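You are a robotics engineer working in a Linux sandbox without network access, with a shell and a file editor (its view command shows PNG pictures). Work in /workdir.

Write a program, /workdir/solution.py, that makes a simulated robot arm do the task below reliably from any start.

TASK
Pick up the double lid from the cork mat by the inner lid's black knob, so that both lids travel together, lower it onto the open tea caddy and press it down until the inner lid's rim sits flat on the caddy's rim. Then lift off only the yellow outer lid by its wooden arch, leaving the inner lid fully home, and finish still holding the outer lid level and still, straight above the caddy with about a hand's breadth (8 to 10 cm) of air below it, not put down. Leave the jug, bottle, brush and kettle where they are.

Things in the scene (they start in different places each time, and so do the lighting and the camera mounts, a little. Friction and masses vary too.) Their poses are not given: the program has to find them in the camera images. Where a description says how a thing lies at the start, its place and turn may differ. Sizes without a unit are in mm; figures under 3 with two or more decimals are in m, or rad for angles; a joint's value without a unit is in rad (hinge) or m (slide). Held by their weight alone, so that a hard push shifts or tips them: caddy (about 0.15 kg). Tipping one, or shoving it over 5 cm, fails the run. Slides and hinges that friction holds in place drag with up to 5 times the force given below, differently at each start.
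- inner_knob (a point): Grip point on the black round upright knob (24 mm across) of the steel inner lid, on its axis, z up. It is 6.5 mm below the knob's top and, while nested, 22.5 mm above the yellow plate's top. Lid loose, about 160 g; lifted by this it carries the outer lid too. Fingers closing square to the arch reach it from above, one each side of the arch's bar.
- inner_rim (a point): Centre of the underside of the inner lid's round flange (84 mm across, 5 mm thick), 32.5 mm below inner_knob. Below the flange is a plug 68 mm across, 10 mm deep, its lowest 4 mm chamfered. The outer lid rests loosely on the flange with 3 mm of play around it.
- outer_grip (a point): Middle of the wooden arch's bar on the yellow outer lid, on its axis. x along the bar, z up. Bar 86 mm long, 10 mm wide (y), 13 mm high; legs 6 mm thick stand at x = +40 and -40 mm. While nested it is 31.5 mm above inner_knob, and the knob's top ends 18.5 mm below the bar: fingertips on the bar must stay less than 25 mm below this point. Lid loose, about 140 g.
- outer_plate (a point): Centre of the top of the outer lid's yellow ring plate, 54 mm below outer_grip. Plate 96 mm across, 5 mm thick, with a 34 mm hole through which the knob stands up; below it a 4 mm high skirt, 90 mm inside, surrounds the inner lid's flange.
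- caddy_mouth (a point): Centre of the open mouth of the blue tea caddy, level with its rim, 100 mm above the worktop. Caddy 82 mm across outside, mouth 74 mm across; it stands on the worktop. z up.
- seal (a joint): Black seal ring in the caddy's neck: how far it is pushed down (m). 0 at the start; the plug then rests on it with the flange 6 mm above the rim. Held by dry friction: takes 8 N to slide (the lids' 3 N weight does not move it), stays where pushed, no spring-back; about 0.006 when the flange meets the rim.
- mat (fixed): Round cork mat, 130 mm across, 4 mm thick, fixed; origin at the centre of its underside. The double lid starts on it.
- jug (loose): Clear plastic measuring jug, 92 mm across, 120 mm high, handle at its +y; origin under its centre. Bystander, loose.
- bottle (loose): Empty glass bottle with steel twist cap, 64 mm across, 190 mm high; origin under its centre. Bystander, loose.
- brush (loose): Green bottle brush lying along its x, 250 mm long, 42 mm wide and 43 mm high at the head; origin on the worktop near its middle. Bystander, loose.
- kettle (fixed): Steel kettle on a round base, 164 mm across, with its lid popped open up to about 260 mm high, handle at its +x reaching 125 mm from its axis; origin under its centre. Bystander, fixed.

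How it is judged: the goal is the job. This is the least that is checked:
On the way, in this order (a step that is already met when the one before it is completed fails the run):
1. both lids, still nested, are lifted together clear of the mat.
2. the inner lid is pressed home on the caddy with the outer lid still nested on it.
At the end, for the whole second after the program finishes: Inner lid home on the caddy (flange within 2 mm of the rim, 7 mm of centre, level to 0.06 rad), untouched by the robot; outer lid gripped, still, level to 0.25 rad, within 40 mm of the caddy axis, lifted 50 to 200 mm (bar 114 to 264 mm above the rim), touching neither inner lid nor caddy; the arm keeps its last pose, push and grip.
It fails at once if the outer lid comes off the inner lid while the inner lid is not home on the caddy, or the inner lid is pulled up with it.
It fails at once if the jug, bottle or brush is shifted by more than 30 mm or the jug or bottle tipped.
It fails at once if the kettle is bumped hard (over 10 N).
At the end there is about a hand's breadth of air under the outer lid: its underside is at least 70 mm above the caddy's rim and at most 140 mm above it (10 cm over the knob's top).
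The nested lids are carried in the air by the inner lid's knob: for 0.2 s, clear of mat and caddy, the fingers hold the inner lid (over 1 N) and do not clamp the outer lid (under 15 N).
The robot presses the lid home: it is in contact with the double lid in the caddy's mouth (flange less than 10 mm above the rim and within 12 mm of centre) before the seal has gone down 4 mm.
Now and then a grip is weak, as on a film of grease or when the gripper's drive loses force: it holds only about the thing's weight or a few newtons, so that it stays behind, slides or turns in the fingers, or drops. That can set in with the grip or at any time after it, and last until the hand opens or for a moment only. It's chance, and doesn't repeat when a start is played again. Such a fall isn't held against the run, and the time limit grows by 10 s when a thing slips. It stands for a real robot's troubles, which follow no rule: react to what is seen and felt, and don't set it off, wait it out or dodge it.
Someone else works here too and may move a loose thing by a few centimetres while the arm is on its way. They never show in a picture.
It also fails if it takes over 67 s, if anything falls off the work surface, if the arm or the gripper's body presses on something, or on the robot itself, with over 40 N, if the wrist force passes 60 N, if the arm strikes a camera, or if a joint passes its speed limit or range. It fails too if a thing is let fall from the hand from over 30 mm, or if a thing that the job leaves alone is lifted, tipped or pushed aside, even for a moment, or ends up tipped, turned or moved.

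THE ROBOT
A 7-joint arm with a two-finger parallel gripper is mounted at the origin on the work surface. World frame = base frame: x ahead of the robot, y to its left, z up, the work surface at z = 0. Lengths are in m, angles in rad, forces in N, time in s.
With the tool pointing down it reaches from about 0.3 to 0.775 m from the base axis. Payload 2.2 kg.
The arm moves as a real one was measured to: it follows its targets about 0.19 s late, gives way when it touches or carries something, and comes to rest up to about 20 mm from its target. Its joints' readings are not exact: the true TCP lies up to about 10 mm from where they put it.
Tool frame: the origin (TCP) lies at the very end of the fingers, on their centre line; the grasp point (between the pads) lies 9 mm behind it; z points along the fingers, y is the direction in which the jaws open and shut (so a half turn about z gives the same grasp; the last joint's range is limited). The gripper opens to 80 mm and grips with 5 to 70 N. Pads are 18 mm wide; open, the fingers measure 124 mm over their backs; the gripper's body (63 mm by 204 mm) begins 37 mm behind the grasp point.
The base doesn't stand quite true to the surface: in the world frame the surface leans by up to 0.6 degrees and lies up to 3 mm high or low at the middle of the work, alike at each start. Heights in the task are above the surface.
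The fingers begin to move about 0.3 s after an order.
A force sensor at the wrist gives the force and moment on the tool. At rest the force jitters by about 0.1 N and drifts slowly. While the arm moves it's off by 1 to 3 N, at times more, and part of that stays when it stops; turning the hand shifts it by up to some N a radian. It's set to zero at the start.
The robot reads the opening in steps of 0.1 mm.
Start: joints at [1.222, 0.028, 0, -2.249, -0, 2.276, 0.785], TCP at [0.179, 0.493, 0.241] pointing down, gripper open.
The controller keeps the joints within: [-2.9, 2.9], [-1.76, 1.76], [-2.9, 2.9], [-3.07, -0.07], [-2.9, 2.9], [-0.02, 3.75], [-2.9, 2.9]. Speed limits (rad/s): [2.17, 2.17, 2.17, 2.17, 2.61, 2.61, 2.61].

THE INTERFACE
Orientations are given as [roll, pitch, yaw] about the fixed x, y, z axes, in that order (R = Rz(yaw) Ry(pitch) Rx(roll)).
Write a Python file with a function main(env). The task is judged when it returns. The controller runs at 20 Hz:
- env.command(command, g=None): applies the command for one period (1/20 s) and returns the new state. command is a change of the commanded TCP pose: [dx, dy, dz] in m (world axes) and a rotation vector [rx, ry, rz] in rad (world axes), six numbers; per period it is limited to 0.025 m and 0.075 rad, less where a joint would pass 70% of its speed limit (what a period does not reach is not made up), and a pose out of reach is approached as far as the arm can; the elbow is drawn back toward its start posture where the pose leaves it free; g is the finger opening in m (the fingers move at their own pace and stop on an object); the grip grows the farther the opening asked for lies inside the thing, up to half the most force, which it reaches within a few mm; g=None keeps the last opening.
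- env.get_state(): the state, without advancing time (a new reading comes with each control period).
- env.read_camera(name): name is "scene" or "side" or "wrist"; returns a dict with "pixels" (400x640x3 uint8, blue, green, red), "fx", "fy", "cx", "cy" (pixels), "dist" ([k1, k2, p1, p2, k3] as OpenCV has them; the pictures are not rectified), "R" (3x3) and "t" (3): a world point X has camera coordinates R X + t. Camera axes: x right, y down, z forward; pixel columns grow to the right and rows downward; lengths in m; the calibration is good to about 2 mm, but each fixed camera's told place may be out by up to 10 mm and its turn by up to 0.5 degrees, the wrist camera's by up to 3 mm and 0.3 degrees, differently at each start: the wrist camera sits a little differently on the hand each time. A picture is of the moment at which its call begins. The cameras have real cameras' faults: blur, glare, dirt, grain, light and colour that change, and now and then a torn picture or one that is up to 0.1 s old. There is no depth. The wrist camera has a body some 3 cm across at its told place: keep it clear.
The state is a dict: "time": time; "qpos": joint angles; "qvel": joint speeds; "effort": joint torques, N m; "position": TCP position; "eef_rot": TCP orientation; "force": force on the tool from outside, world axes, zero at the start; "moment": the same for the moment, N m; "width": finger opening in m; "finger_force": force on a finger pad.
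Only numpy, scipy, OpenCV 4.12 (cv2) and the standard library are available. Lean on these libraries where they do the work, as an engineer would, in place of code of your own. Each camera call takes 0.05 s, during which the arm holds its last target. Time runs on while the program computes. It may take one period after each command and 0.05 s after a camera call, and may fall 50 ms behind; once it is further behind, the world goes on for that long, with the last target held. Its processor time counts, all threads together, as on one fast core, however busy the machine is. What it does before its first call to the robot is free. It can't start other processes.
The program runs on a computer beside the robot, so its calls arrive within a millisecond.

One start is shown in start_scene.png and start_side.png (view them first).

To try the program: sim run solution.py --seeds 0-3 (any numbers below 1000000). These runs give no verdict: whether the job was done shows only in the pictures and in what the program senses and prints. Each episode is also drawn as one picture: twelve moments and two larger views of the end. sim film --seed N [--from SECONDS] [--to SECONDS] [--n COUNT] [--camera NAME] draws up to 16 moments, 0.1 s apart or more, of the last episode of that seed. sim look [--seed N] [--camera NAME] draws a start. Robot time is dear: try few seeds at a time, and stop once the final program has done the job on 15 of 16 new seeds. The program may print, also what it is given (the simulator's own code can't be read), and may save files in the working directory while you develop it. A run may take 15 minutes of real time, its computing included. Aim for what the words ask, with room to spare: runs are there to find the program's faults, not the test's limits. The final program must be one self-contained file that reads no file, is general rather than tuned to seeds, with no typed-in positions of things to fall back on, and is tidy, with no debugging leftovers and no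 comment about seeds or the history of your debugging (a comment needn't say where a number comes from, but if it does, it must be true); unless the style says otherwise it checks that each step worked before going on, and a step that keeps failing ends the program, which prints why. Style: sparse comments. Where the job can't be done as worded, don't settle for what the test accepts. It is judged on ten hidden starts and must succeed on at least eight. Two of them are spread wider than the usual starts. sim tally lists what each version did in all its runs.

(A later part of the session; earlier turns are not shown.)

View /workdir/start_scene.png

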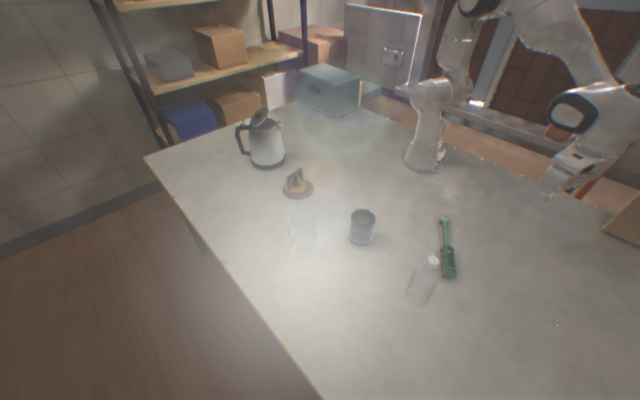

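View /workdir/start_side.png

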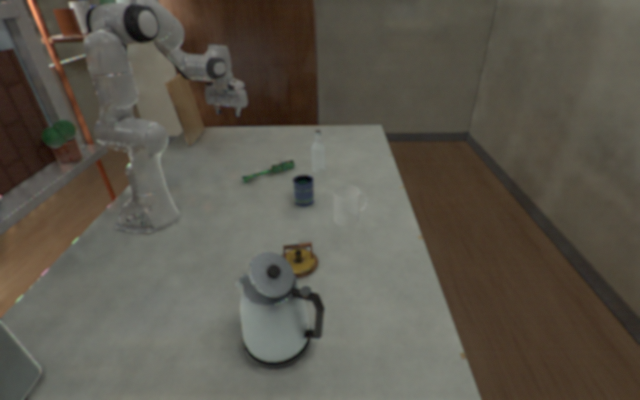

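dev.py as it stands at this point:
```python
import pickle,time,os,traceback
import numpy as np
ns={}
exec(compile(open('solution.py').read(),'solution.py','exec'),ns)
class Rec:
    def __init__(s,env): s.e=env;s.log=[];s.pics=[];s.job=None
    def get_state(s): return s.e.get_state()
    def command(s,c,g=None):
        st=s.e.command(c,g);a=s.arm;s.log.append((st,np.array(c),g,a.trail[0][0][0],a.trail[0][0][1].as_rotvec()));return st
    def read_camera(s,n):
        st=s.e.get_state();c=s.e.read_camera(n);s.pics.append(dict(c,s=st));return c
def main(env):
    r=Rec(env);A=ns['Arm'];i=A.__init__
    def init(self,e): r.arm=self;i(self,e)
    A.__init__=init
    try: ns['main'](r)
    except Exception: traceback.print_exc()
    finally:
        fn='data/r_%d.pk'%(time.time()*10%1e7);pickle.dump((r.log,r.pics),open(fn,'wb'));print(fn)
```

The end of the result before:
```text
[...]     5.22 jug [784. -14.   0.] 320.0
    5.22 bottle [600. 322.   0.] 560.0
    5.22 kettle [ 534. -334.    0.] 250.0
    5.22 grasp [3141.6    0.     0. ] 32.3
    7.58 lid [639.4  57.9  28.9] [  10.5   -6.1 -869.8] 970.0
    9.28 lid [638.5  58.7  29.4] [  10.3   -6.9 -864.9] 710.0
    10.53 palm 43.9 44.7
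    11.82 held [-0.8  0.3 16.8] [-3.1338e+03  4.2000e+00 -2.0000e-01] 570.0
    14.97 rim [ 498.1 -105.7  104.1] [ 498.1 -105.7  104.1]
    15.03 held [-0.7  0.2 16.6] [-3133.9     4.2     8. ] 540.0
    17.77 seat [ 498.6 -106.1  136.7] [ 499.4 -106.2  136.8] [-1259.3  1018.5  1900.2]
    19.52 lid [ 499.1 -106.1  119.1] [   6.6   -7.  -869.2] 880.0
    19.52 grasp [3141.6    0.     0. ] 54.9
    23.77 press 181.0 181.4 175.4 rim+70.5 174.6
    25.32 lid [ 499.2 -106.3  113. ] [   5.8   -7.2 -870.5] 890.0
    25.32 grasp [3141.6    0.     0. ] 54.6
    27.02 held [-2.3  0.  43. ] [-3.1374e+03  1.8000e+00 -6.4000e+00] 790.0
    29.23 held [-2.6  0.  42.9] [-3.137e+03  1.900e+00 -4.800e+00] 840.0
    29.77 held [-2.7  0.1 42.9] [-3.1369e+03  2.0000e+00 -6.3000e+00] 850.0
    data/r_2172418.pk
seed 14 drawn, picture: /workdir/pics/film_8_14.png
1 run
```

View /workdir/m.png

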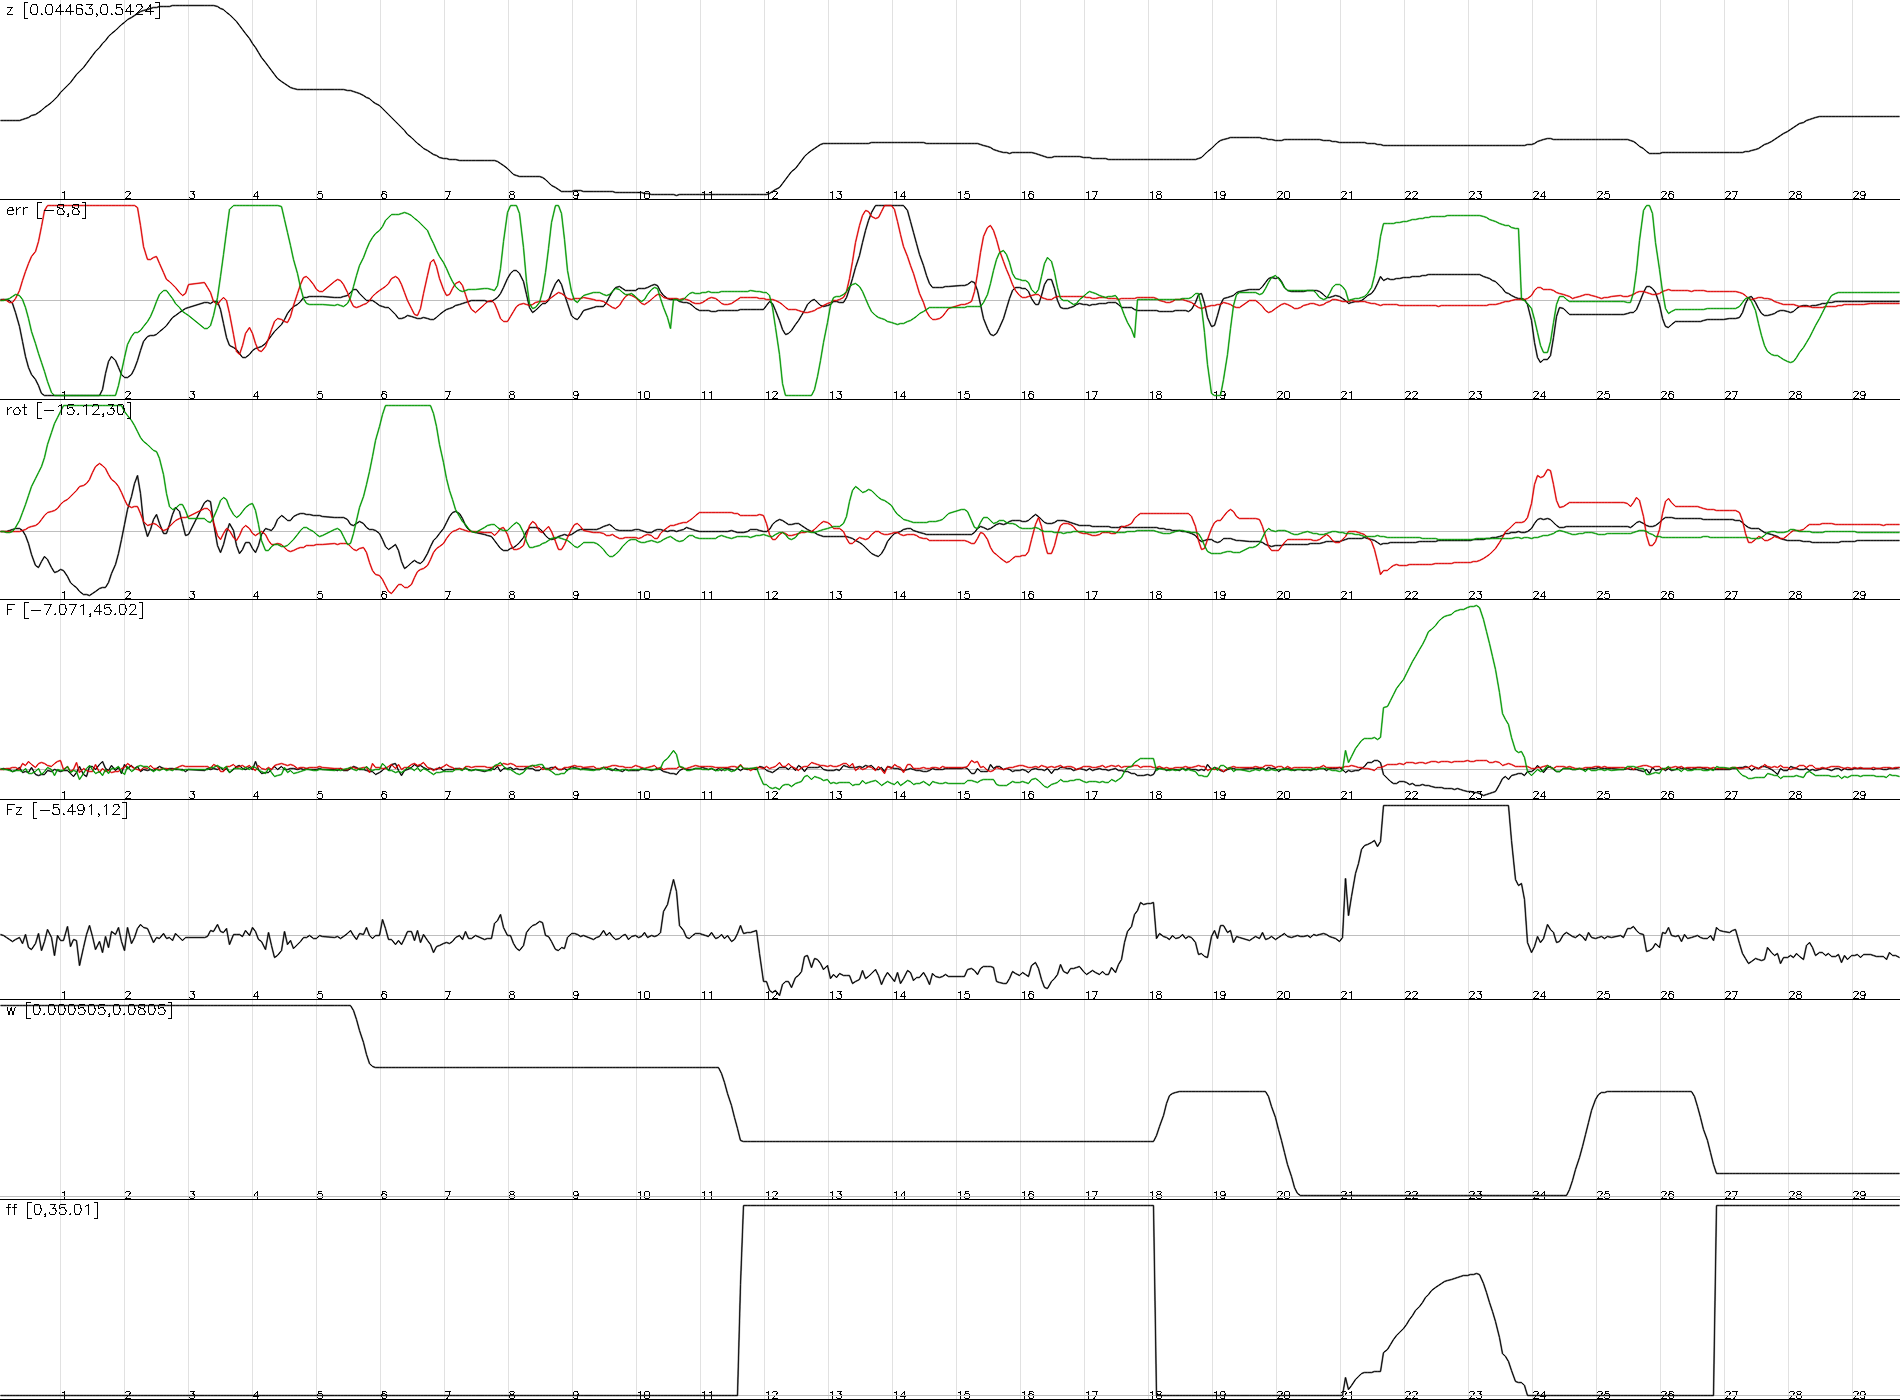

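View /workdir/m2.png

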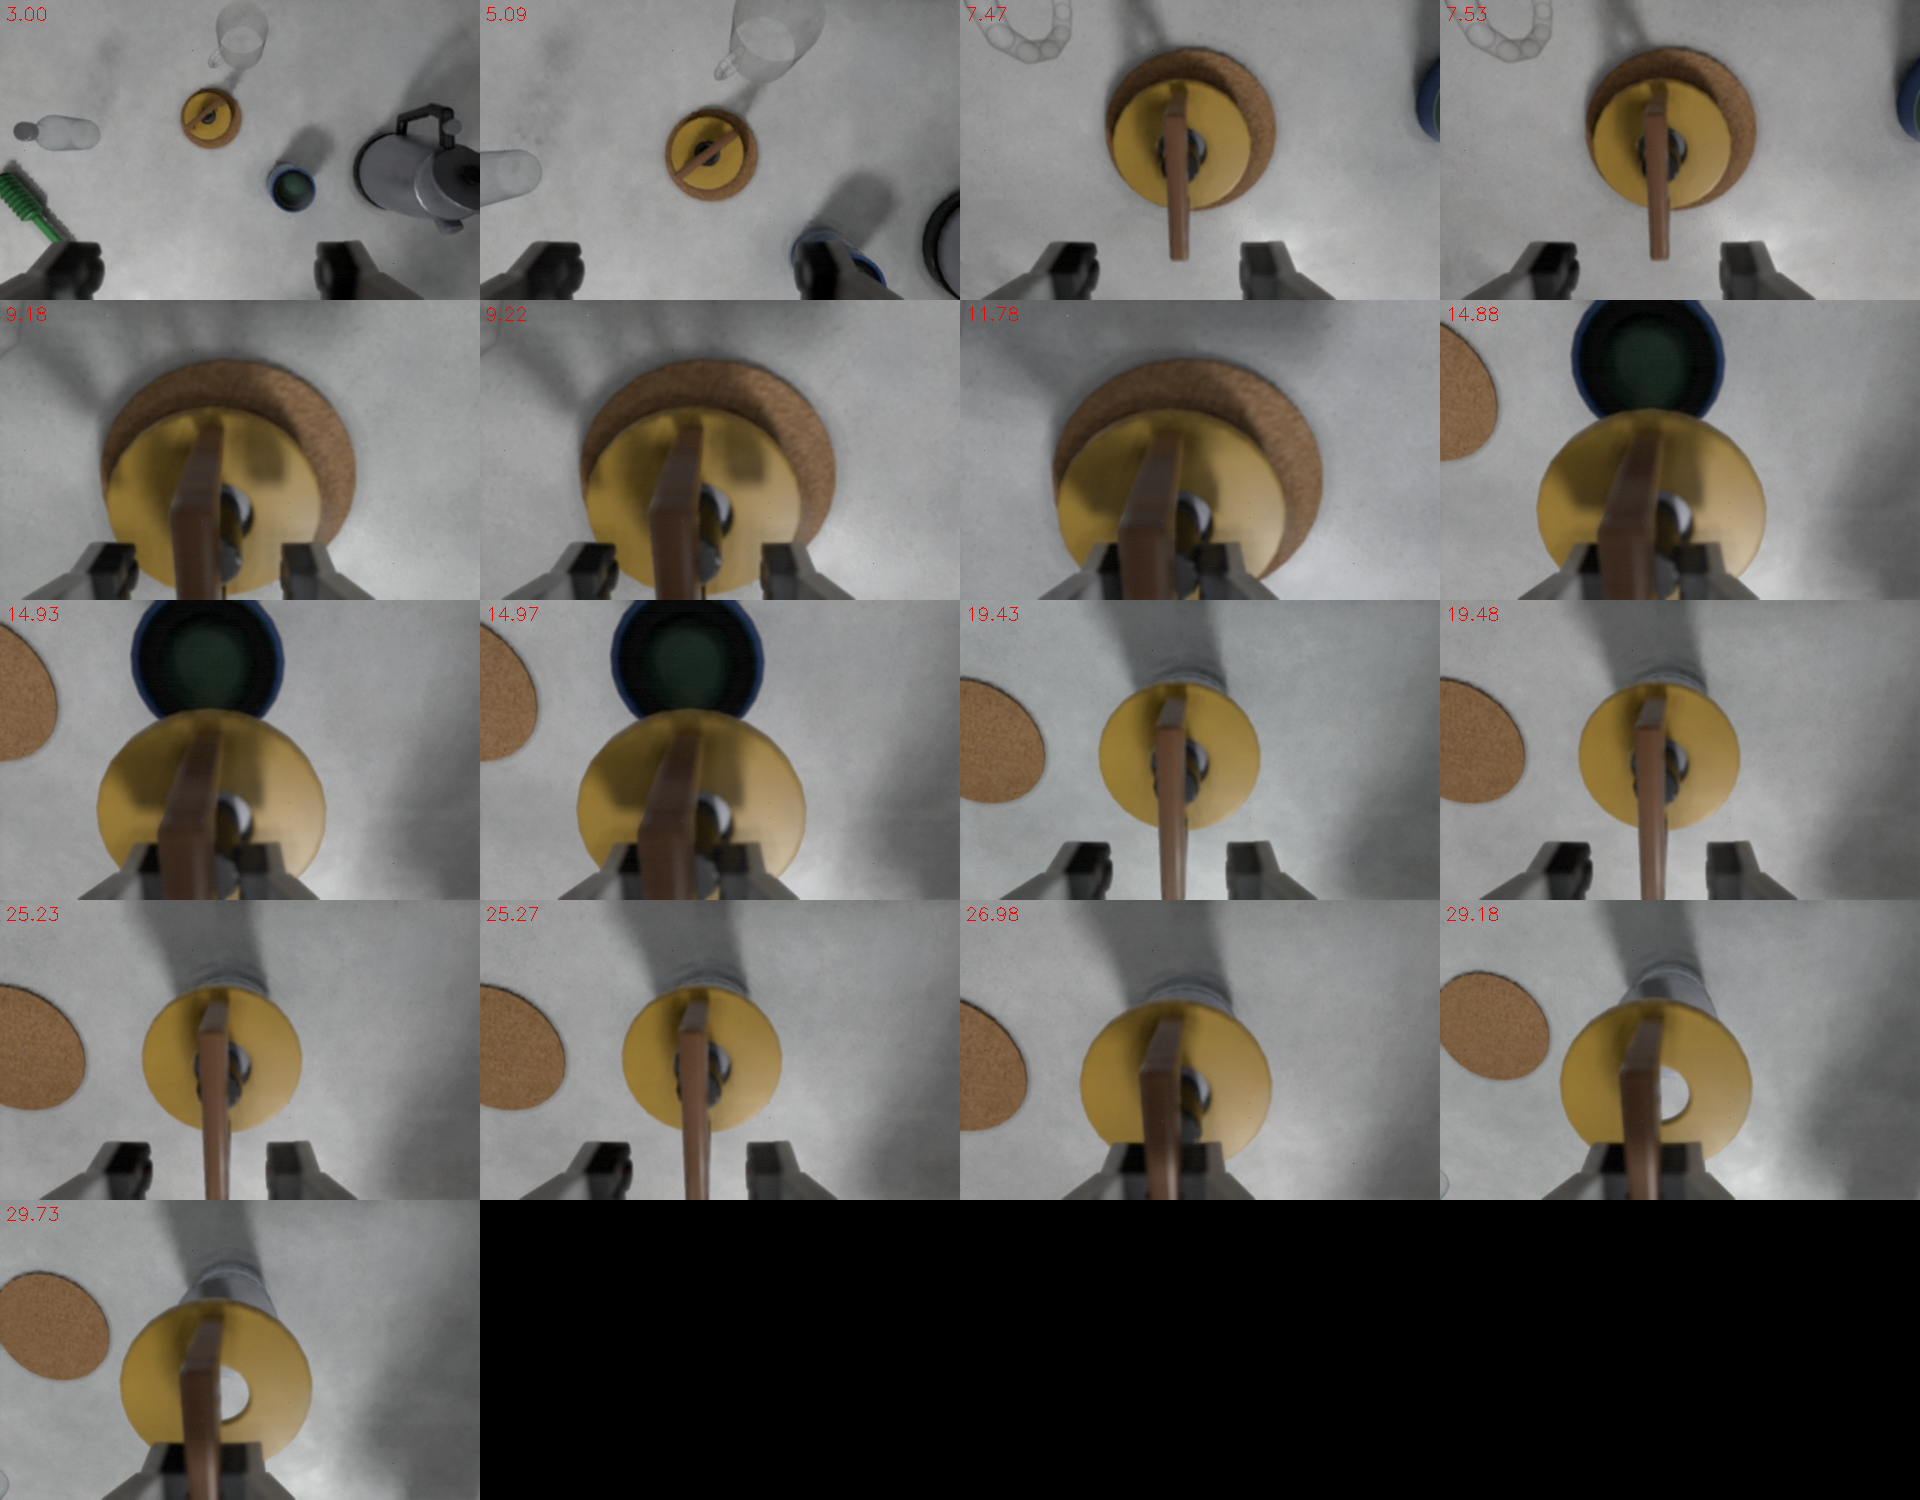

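View /workdir/pics/film_8_14.png

```bash
cd /workdir; sim run dev.py --seeds 22-24; sim run dev.py --seeds 27-29
```

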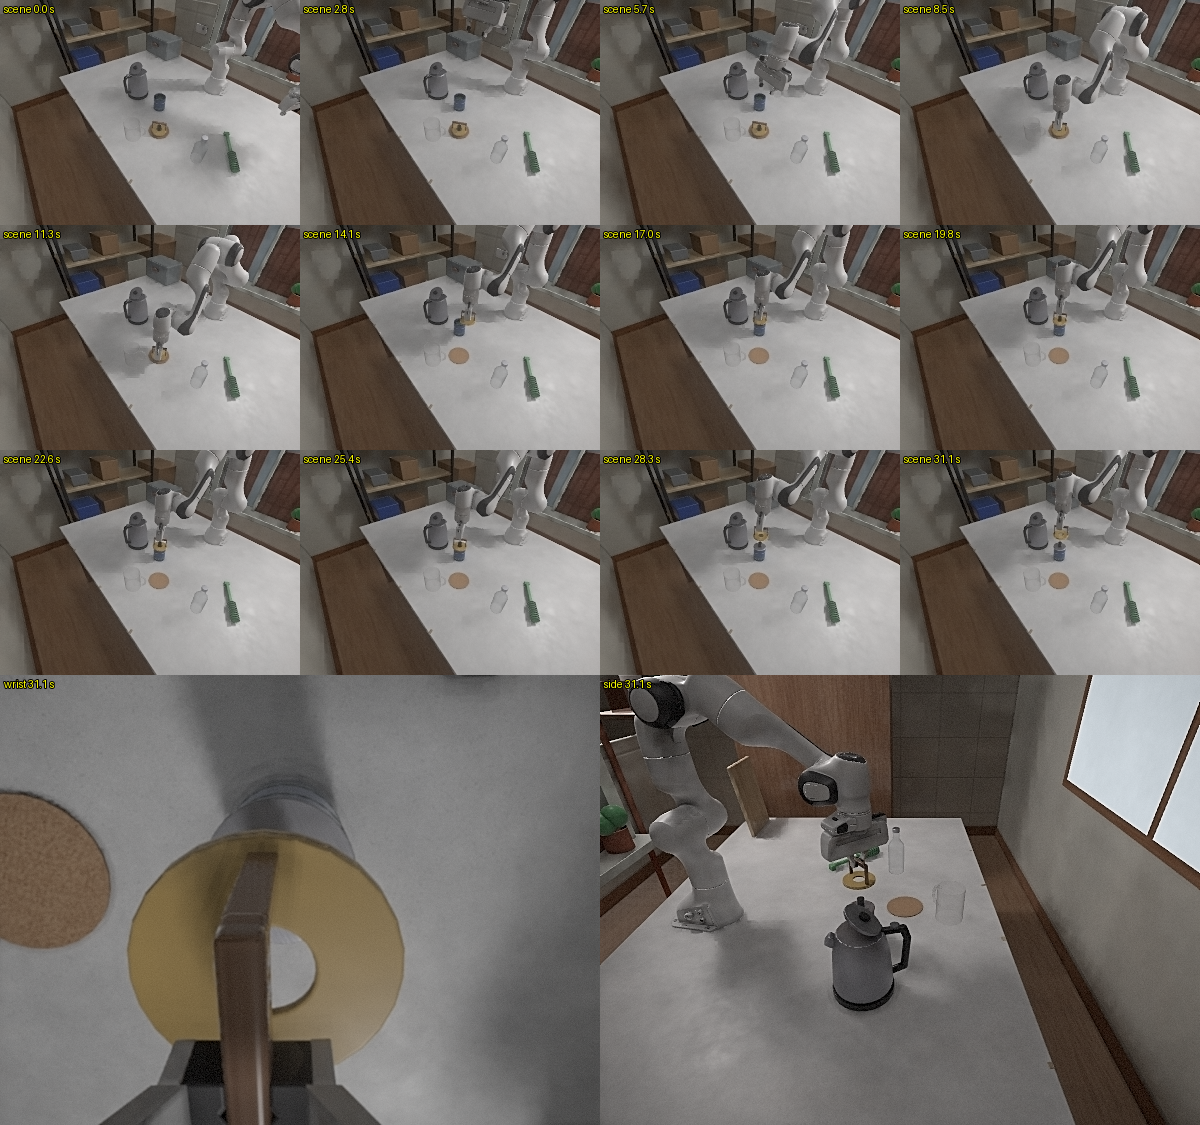

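```text
seed 22: ran (30.2 s, 0.2 s of it while the program computed)
  peaks (forces smoothed over 0.04 s; joint_speed as a share of its limit): {'wrist_N': 44.99, 'joint_speed': 0.33}
  printed:
    3.17 jug [730.   0.   0.] 600.0
    3.17 bottle [744. -14.   0.] 460.0
    3.17 kettle [ 510. -524.    0.] 350.0
    5.15 jug [728.   2.   0.] 240.0
    5.15 bottle [726. -10.   0.] 290.0
    5.15 kettle [758.  26.   0.] 170.0
    5.15 grasp [3001.6    0.     0. ] 3.1
    6.95 lid [548.2  -2.8  26.4] [ 3.5 -0.2 -2.4] 950.0
    8.65 lid [547.4  -1.9  26.6] [ 1.6 -1.3  1.5] 950.0
    9.8 palm 41.1 43.8
    11.05 held [-0.9 -3.5 18.7] [-3.0023e+03 -2.8000e+00  3.8000e+00] 860.0
    13.9 rim [ 562.3 -141.   103.3] [ 562.2 -141.   103.3]
    13.95 held [-0.9 -3.1 18. ] [-3.0026e+03 -2.6000e+00 -1.2400e+01] 750.0
    16.5 seat [ 563.2 -145.4  137.2] [ 564.3 -145.   140.6] [-925.  1482.2 1796.3]
    18.25 lid [ 563.2 -142.6  117.8] [-2.7 -0.2 -7.2] 870.0
    18.25 grasp [3141.6    0.     0. ] 104.3
    22.85 press 184.6 181.4 175.5 rim+70.5 173.8
    24.4 lid [ 563.1 -142.8  111.5] [-3.5 -0.  -5.5] 890.0
    24.4 grasp [3141.6    0.     0. ] 92.3
    26.15 held [-0.8  0.1 41.8] [3140.7   -3.7  -16.7] 730.0
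    28.35 held [-1.5 -0.1 42.2] [3140.9   -3.5   -8.7] 830.0
    28.9 held [-1.5 -0.1 42.2] [3141.    -3.3   -8.3] 860.0
    data/r_2174302.pk
seed 23: ran (32.07 s, 0.17 s of it while the program computed)
  peaks (forces smoothed over 0.04 s; joint_speed as a share of its limit): {'wrist_N': 45.85, 'joint_speed': 0.34}; upsets: ['caddy was moved 27 mm at 13.4 s']
  printed:
    3.15 jug [782.  12.   0.] 450.0
    3.15 bottle [634. 362.   0.] 560.0
    3.15 kettle [ 508. -446.    0.] 490.0
    5.17 jug [648. -28.   0.] 90.0
    5.17 bottle [ 632. -396.    0.] 180.0
    5.17 kettle [ 512. -448.    0.] 310.0
    5.17 grasp [3141.6    0.     0. ] 124.0
    6.92 lid [538.4 -69.1  29.8] [  -5.2   -1.  -148.7] 980.0
    8.62 lid [538.3 -68.2  30.2] [  -4.8   -6.4 -147.1] 940.0
    10.03 palm 44.7 43.2
    11.32 held [ 0.5  0.1 14.6] [3.1368e+03 3.0000e+00 0.0000e+00] 900.0
    14.88 rim [557.4 294.1 109.4] [557.4 294.1 109.4]
    15.82 rim [557.2 293.9 108.8] [557.3 293.8 108.8]
    15.88 held [ 0.8 -0.1 15.2] [3.1371e+03 2.7000e+00 1.5300e+01] 760.0
    18.62 seat [556.4 293.8 140. ] [557.  294.2 140.5] [-1901.3 -3107.8  1496. ]
    20.38 lid [558.1 294.  126.5] [ 4.3 -5.7 41.1] 940.0
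    20.38 grasp [3141.6    0.     0. ] 43.0
    24.77 press 184.5 184.8 178.8 rim+70.5 179.3
    26.32 lid [558.4 294.1 120.7] [ 5.8 -5.7 40.3] 950.0
    26.32 grasp [3141.6    0.     0. ] 19.7
    28.02 held [-2.1 -0.4 43.7] [-3.1364e+03  1.3000e+00 -2.7000e+00] 960.0
    30.23 held [-2.  -0.2 44.8] [-3.1371e+03  1.7000e+00 -1.0300e+01] 970.0
    30.77 held [-2.  -0.2 44.8] [-3.1379e+03  2.0000e+00 -9.2000e+00] 970.0
    data/r_2174310.pk
seed 24: ran (33.1 s, 0.2 s of it while the program computed)
  peaks (forces smoothed over 0.04 s; joint_speed as a share of its limit): {'wrist_N': 44.85, 'joint_speed': 0.36}; upsets: ['caddy was moved 35 mm at 14.5 s']
  printed:
    3.17 jug [758.   6.   0.] 460.0
    3.17 bottle [674. 368.   0.] 560.0
    3.17 kettle [ 492. -540.    0.] 360.0
    5.5 jug [504. 370.   0.] 80.0
    5.5 bottle [368. 496.   0.] 150.0
    5.5 kettle [526. 340.   0.] 120.0
    5.5 grasp [3141.6    0.     0. ] 147.0
    8.15 lid [432.7 217.3  27.7] [  12.7   -8.  -860.4] 1000.0
    9.85 lid [431.3 217.8  27.8] [  14.    -8.2 -857.5] 990.0
    11.0 palm 42.3 44.8
    12.3 held [-0.4 -3.3 19.2] [-3125.7     8.8    -9.4] 950.0
    15.75 rim [ 590.4 -111.7  101.6] [ 590.4 -111.7  101.7]
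    16.8 rim [ 590.7 -111.3  102.6] [ 590.7 -111.2  102.7]
    16.85 held [-0.3 -3.5 18.9] [-3124.6     9.3    -4.2] 880.0
    19.55 seat [ 588.1 -113.8  137.5] [ 588.7 -113.1  137.7] [-164.6 1469.7 1512.1]
    21.3 lid [ 591.5 -110.9  117.6] [   6.4  -15.  -852.8] 1000.0
    21.3 grasp [3141.6    0.     0. ] 104.1
    25.75 press 181.7 181.8 175.8 rim+70.5 173.1
    27.3 lid [ 591.9 -111.   111.7] [   3.9  -16.1 -856.8] 980.0
    27.3 grasp [3141.6    0.     0. ] 80.7
    29.05 held [-1.9 -2.8 42.3] [-3138.9    12.3    -7.9] 970.0
    31.25 held [-1.8 -2.7 42.2] [-3138.6    12.5    -9.5] 1000.0
    31.8 held [-1.8 -2.7 42.2] [-3138.3    12.7   -10. ] 1000.0
    data/r_2174324.pk
seed 22 drawn, picture: /workdir/pics/film_11_22.png
seed 23 drawn, picture: /workdir/pics/film_11_23.png
seed 24 drawn, picture: /workdir/pics/film_11_24.png
3 run
seed 27: ran (31.42 s, 0.38 s of it while the program computed)
  peaks (forces smoothed over 0.04 s; joint_speed as a share of its limit): {'wrist_N': 45.15, 'joint_speed': 0.35}; upsets: ['caddy was moved 32 mm at 6.1 s']
  printed:
    3.17 jug [784. -76.   0.] 340.0
    3.17 bottle [618. 342.   0.] 550.0
    3.17 kettle [ 484. -406.    0.] 510.0
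    5.2 jug [ 630. -198.    0.] 120.0
    5.2 bottle [ 634. -186.    0.] 250.0
    5.2 kettle [ 478. -390.    0.] 260.0
    5.2 grasp [3141.6    0.     0. ] 57.5
    7.1 lid [585.3  -1.6  25.9] [-10.6  -4.6 646.1] 870.0
    8.93 lid [ 5.846e+02 -5.000e-01  2.710e+01] [ -1.2  -0.9 657.1] 570.0
    10.12 palm 41.6 43.8
    11.43 held [-0.2  1.3 18.5] [ 3.1409e+03 -2.0000e+00  9.5000e+00] 610.0
    14.62 rim [ 595.6 -181.2  100.5] [ 595.5 -181.2  100.5]
    15.68 rim [ 596.4 -181.2  102. ] [ 596.4 -181.2  102.1]
    15.72 held [ 0.3  1.5 18.5] [ 3.1404e+03 -2.0000e+00  1.1600e+01] 600.0
    18.18 seat [ 595.3 -180.2  136.5] [ 595.6 -180.4  136.9] [-1360.9   -45.8  2940.4]
    19.93 lid [ 596.7 -182.6  117.5] [-15.6  -6.9 643.1] 890.0
    19.93 grasp [3141.6    0.     0. ] 112.4
    24.12 press 181.2 181.5 175.4 rim+70.5 172.5
    25.68 lid [ 596.9 -182.9  111.3] [-16.4  -7.2 647.9] 880.0
    25.68 grasp [3141.6    0.     0. ] 100.3
    27.43 held [-0.4  1.4 42.2] [3129.6    4.6    4.3] 800.0
    29.57 held [-0.7  1.3 41.9] [3129.9    4.6    6.7] 740.0
    30.12 held [-0.7  1.3 41.9] [3130.1    4.6    7.6] 740.0
    data/r_2175513.pk
seed 28: ran (30.87 s, 0.27 s of it while the program computed)
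  peaks (forces smoothed over 0.04 s; joint_speed as a share of its limit): {'wrist_N': 44.77, 'joint_speed': 0.33}
  printed:
    3.12 jug [782.  14.   0.] 410.0
    3.12 bottle [682. 362.   0.] 570.0
    3.12 kettle [ 526. -354.    0.] 500.0
    5.21 jug [ 606. -434.    0.] 260.0
    5.21 bottle [ 624. -450.    0.] 490.0
    5.21 kettle [ 522. -348.    0.] 440.0
    5.21 grasp [3141.6    0.     0. ] 43.3
    7.11 lid [ 576.5 -132.4   25. ] [ 1.200e+00 -4.000e-01 -7.437e+02] 900.0
    8.92 lid [ 576.1 -131.2   26.1] [-1.000e-01 -5.000e-01 -7.367e+02] 560.0
    10.07 palm 40.6 43.2
    11.37 held [-0.5 -2.  18.8] [ 3.1408e+03 -2.4000e+00  6.9000e+00] 590.0
    14.62 rim [662.   79.9 105.2] [662.1  79.9 105.2]
    14.67 held [-0.1 -1.9 18.6] [ 3.1408e+03 -2.2000e+00  3.7000e+00] 740.0
    17.57 seat [660.8  78.5 139.8] [661.6  78.3 138.6] [-1920.   -252.4  2598.4]
    19.32 lid [663.7  78.1 120.6] [ 4.000e-01 -2.000e-01 -7.442e+02] 830.0
    19.32 grasp [3141.6    0.     0. ] 107.1
    23.62 press 182.9 183.3 177.3 rim+70.5 175.7
    25.17 lid [664.7  78.2 114.4] [   1.5   -0.8 -744. ] 790.0
    25.17 grasp [3141.6    0.     0. ] 83.4
    26.87 held [-2.2 -2.  43.7] [ 3.1395e+03 -2.1000e+00  8.0000e+00] 740.0
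    29.02 held [-2.6 -1.8 43.7] [ 3.1398e+03 -1.8000e+00 -2.4000e+00] 850.0
    29.57 held [-2.6 -1.8 43.7] [ 3.1402e+03 -1.6000e+00 -1.7000e+00] 790.0
    data/r_2175441.pk
seed 29: ran (32.52 s, 0.22 s of it while the program computed)
  peaks (forces smoothed over 0.04 s; joint_speed as a share of its limit): {'wrist_N': 45.32, 'joint_speed': 0.37}
  printed:
    3.2 jug [782.  32.   0.] 220.0
    3.2 bottle [614. 360.   0.] 310.0
    3.2 kettle [ 474. -464.    0.] 370.0
    5.57 jug [ 436. -456.    0.] 110.0
    5.57 bottle [ 594. -546.    0.] 200.0
    5.57 kettle [ 468. -460.    0.] 360.0
    5.57 grasp [3141.6    0.     0. ] 64.4
    8.32 lid [ 501.  -265.4   28.2] [ -6.   -2.4 896.8] 830.0
    10.02 lid [ 501.1 -264.4   28.2] [ -5.4  -3.  912.6] 670.0
    11.32 palm 42.7 42.4
    12.62 held [-0.4 -0.3 16.3] [3.1396e+03 1.9000e+00 1.0600e+01] 670.0
    16.47 rim [390.5 240.9 107.3] [390.5 241.  107.2]
    16.52 held [ 0.1 -0.2 16.4] [3.14e+03 1.90e+00 5.30e+00] 700.0
    19.17 seat [390.6 240.7 139.7] [391.1 241.1 139.6] [-1025.5 -1157.5  2279.4]
    20.92 lid [391.5 240.7 122.5] [ -1.9  -3.8 893.8] 790.0
    20.92 grasp [3141.6    0.     0. ] 121.6
    25.27 press 183.6 183.7 177.7 rim+70.5 177.7
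    26.82 lid [391.5 240.6 116.2] [ -1.8  -4.1 896.2] 820.0
    26.82 grasp [3141.6    0.     0. ] 105.2
    28.52 held [-1.9 -0.5 42.8] [-3.1413e+03 -4.0000e-01  7.0000e+00] 790.0
    30.67 held [-1.6 -0.5 43.1] [-3.1413e+03 -5.0000e-01  7.0000e+00] 830.0
    31.22 held [-1.8 -0.4 43. ] [-3.1408e+03 -3.0000e-01 -2.8000e+00] 840.0
    data/r_2175487.pk
seed 27 drawn, picture: /workdir/pics/film_14_27.png
seed 28 drawn, picture: /workdir/pics/film_14_28.png
seed 29 drawn, picture: /workdir/pics/film_14_29.png
3 run
```

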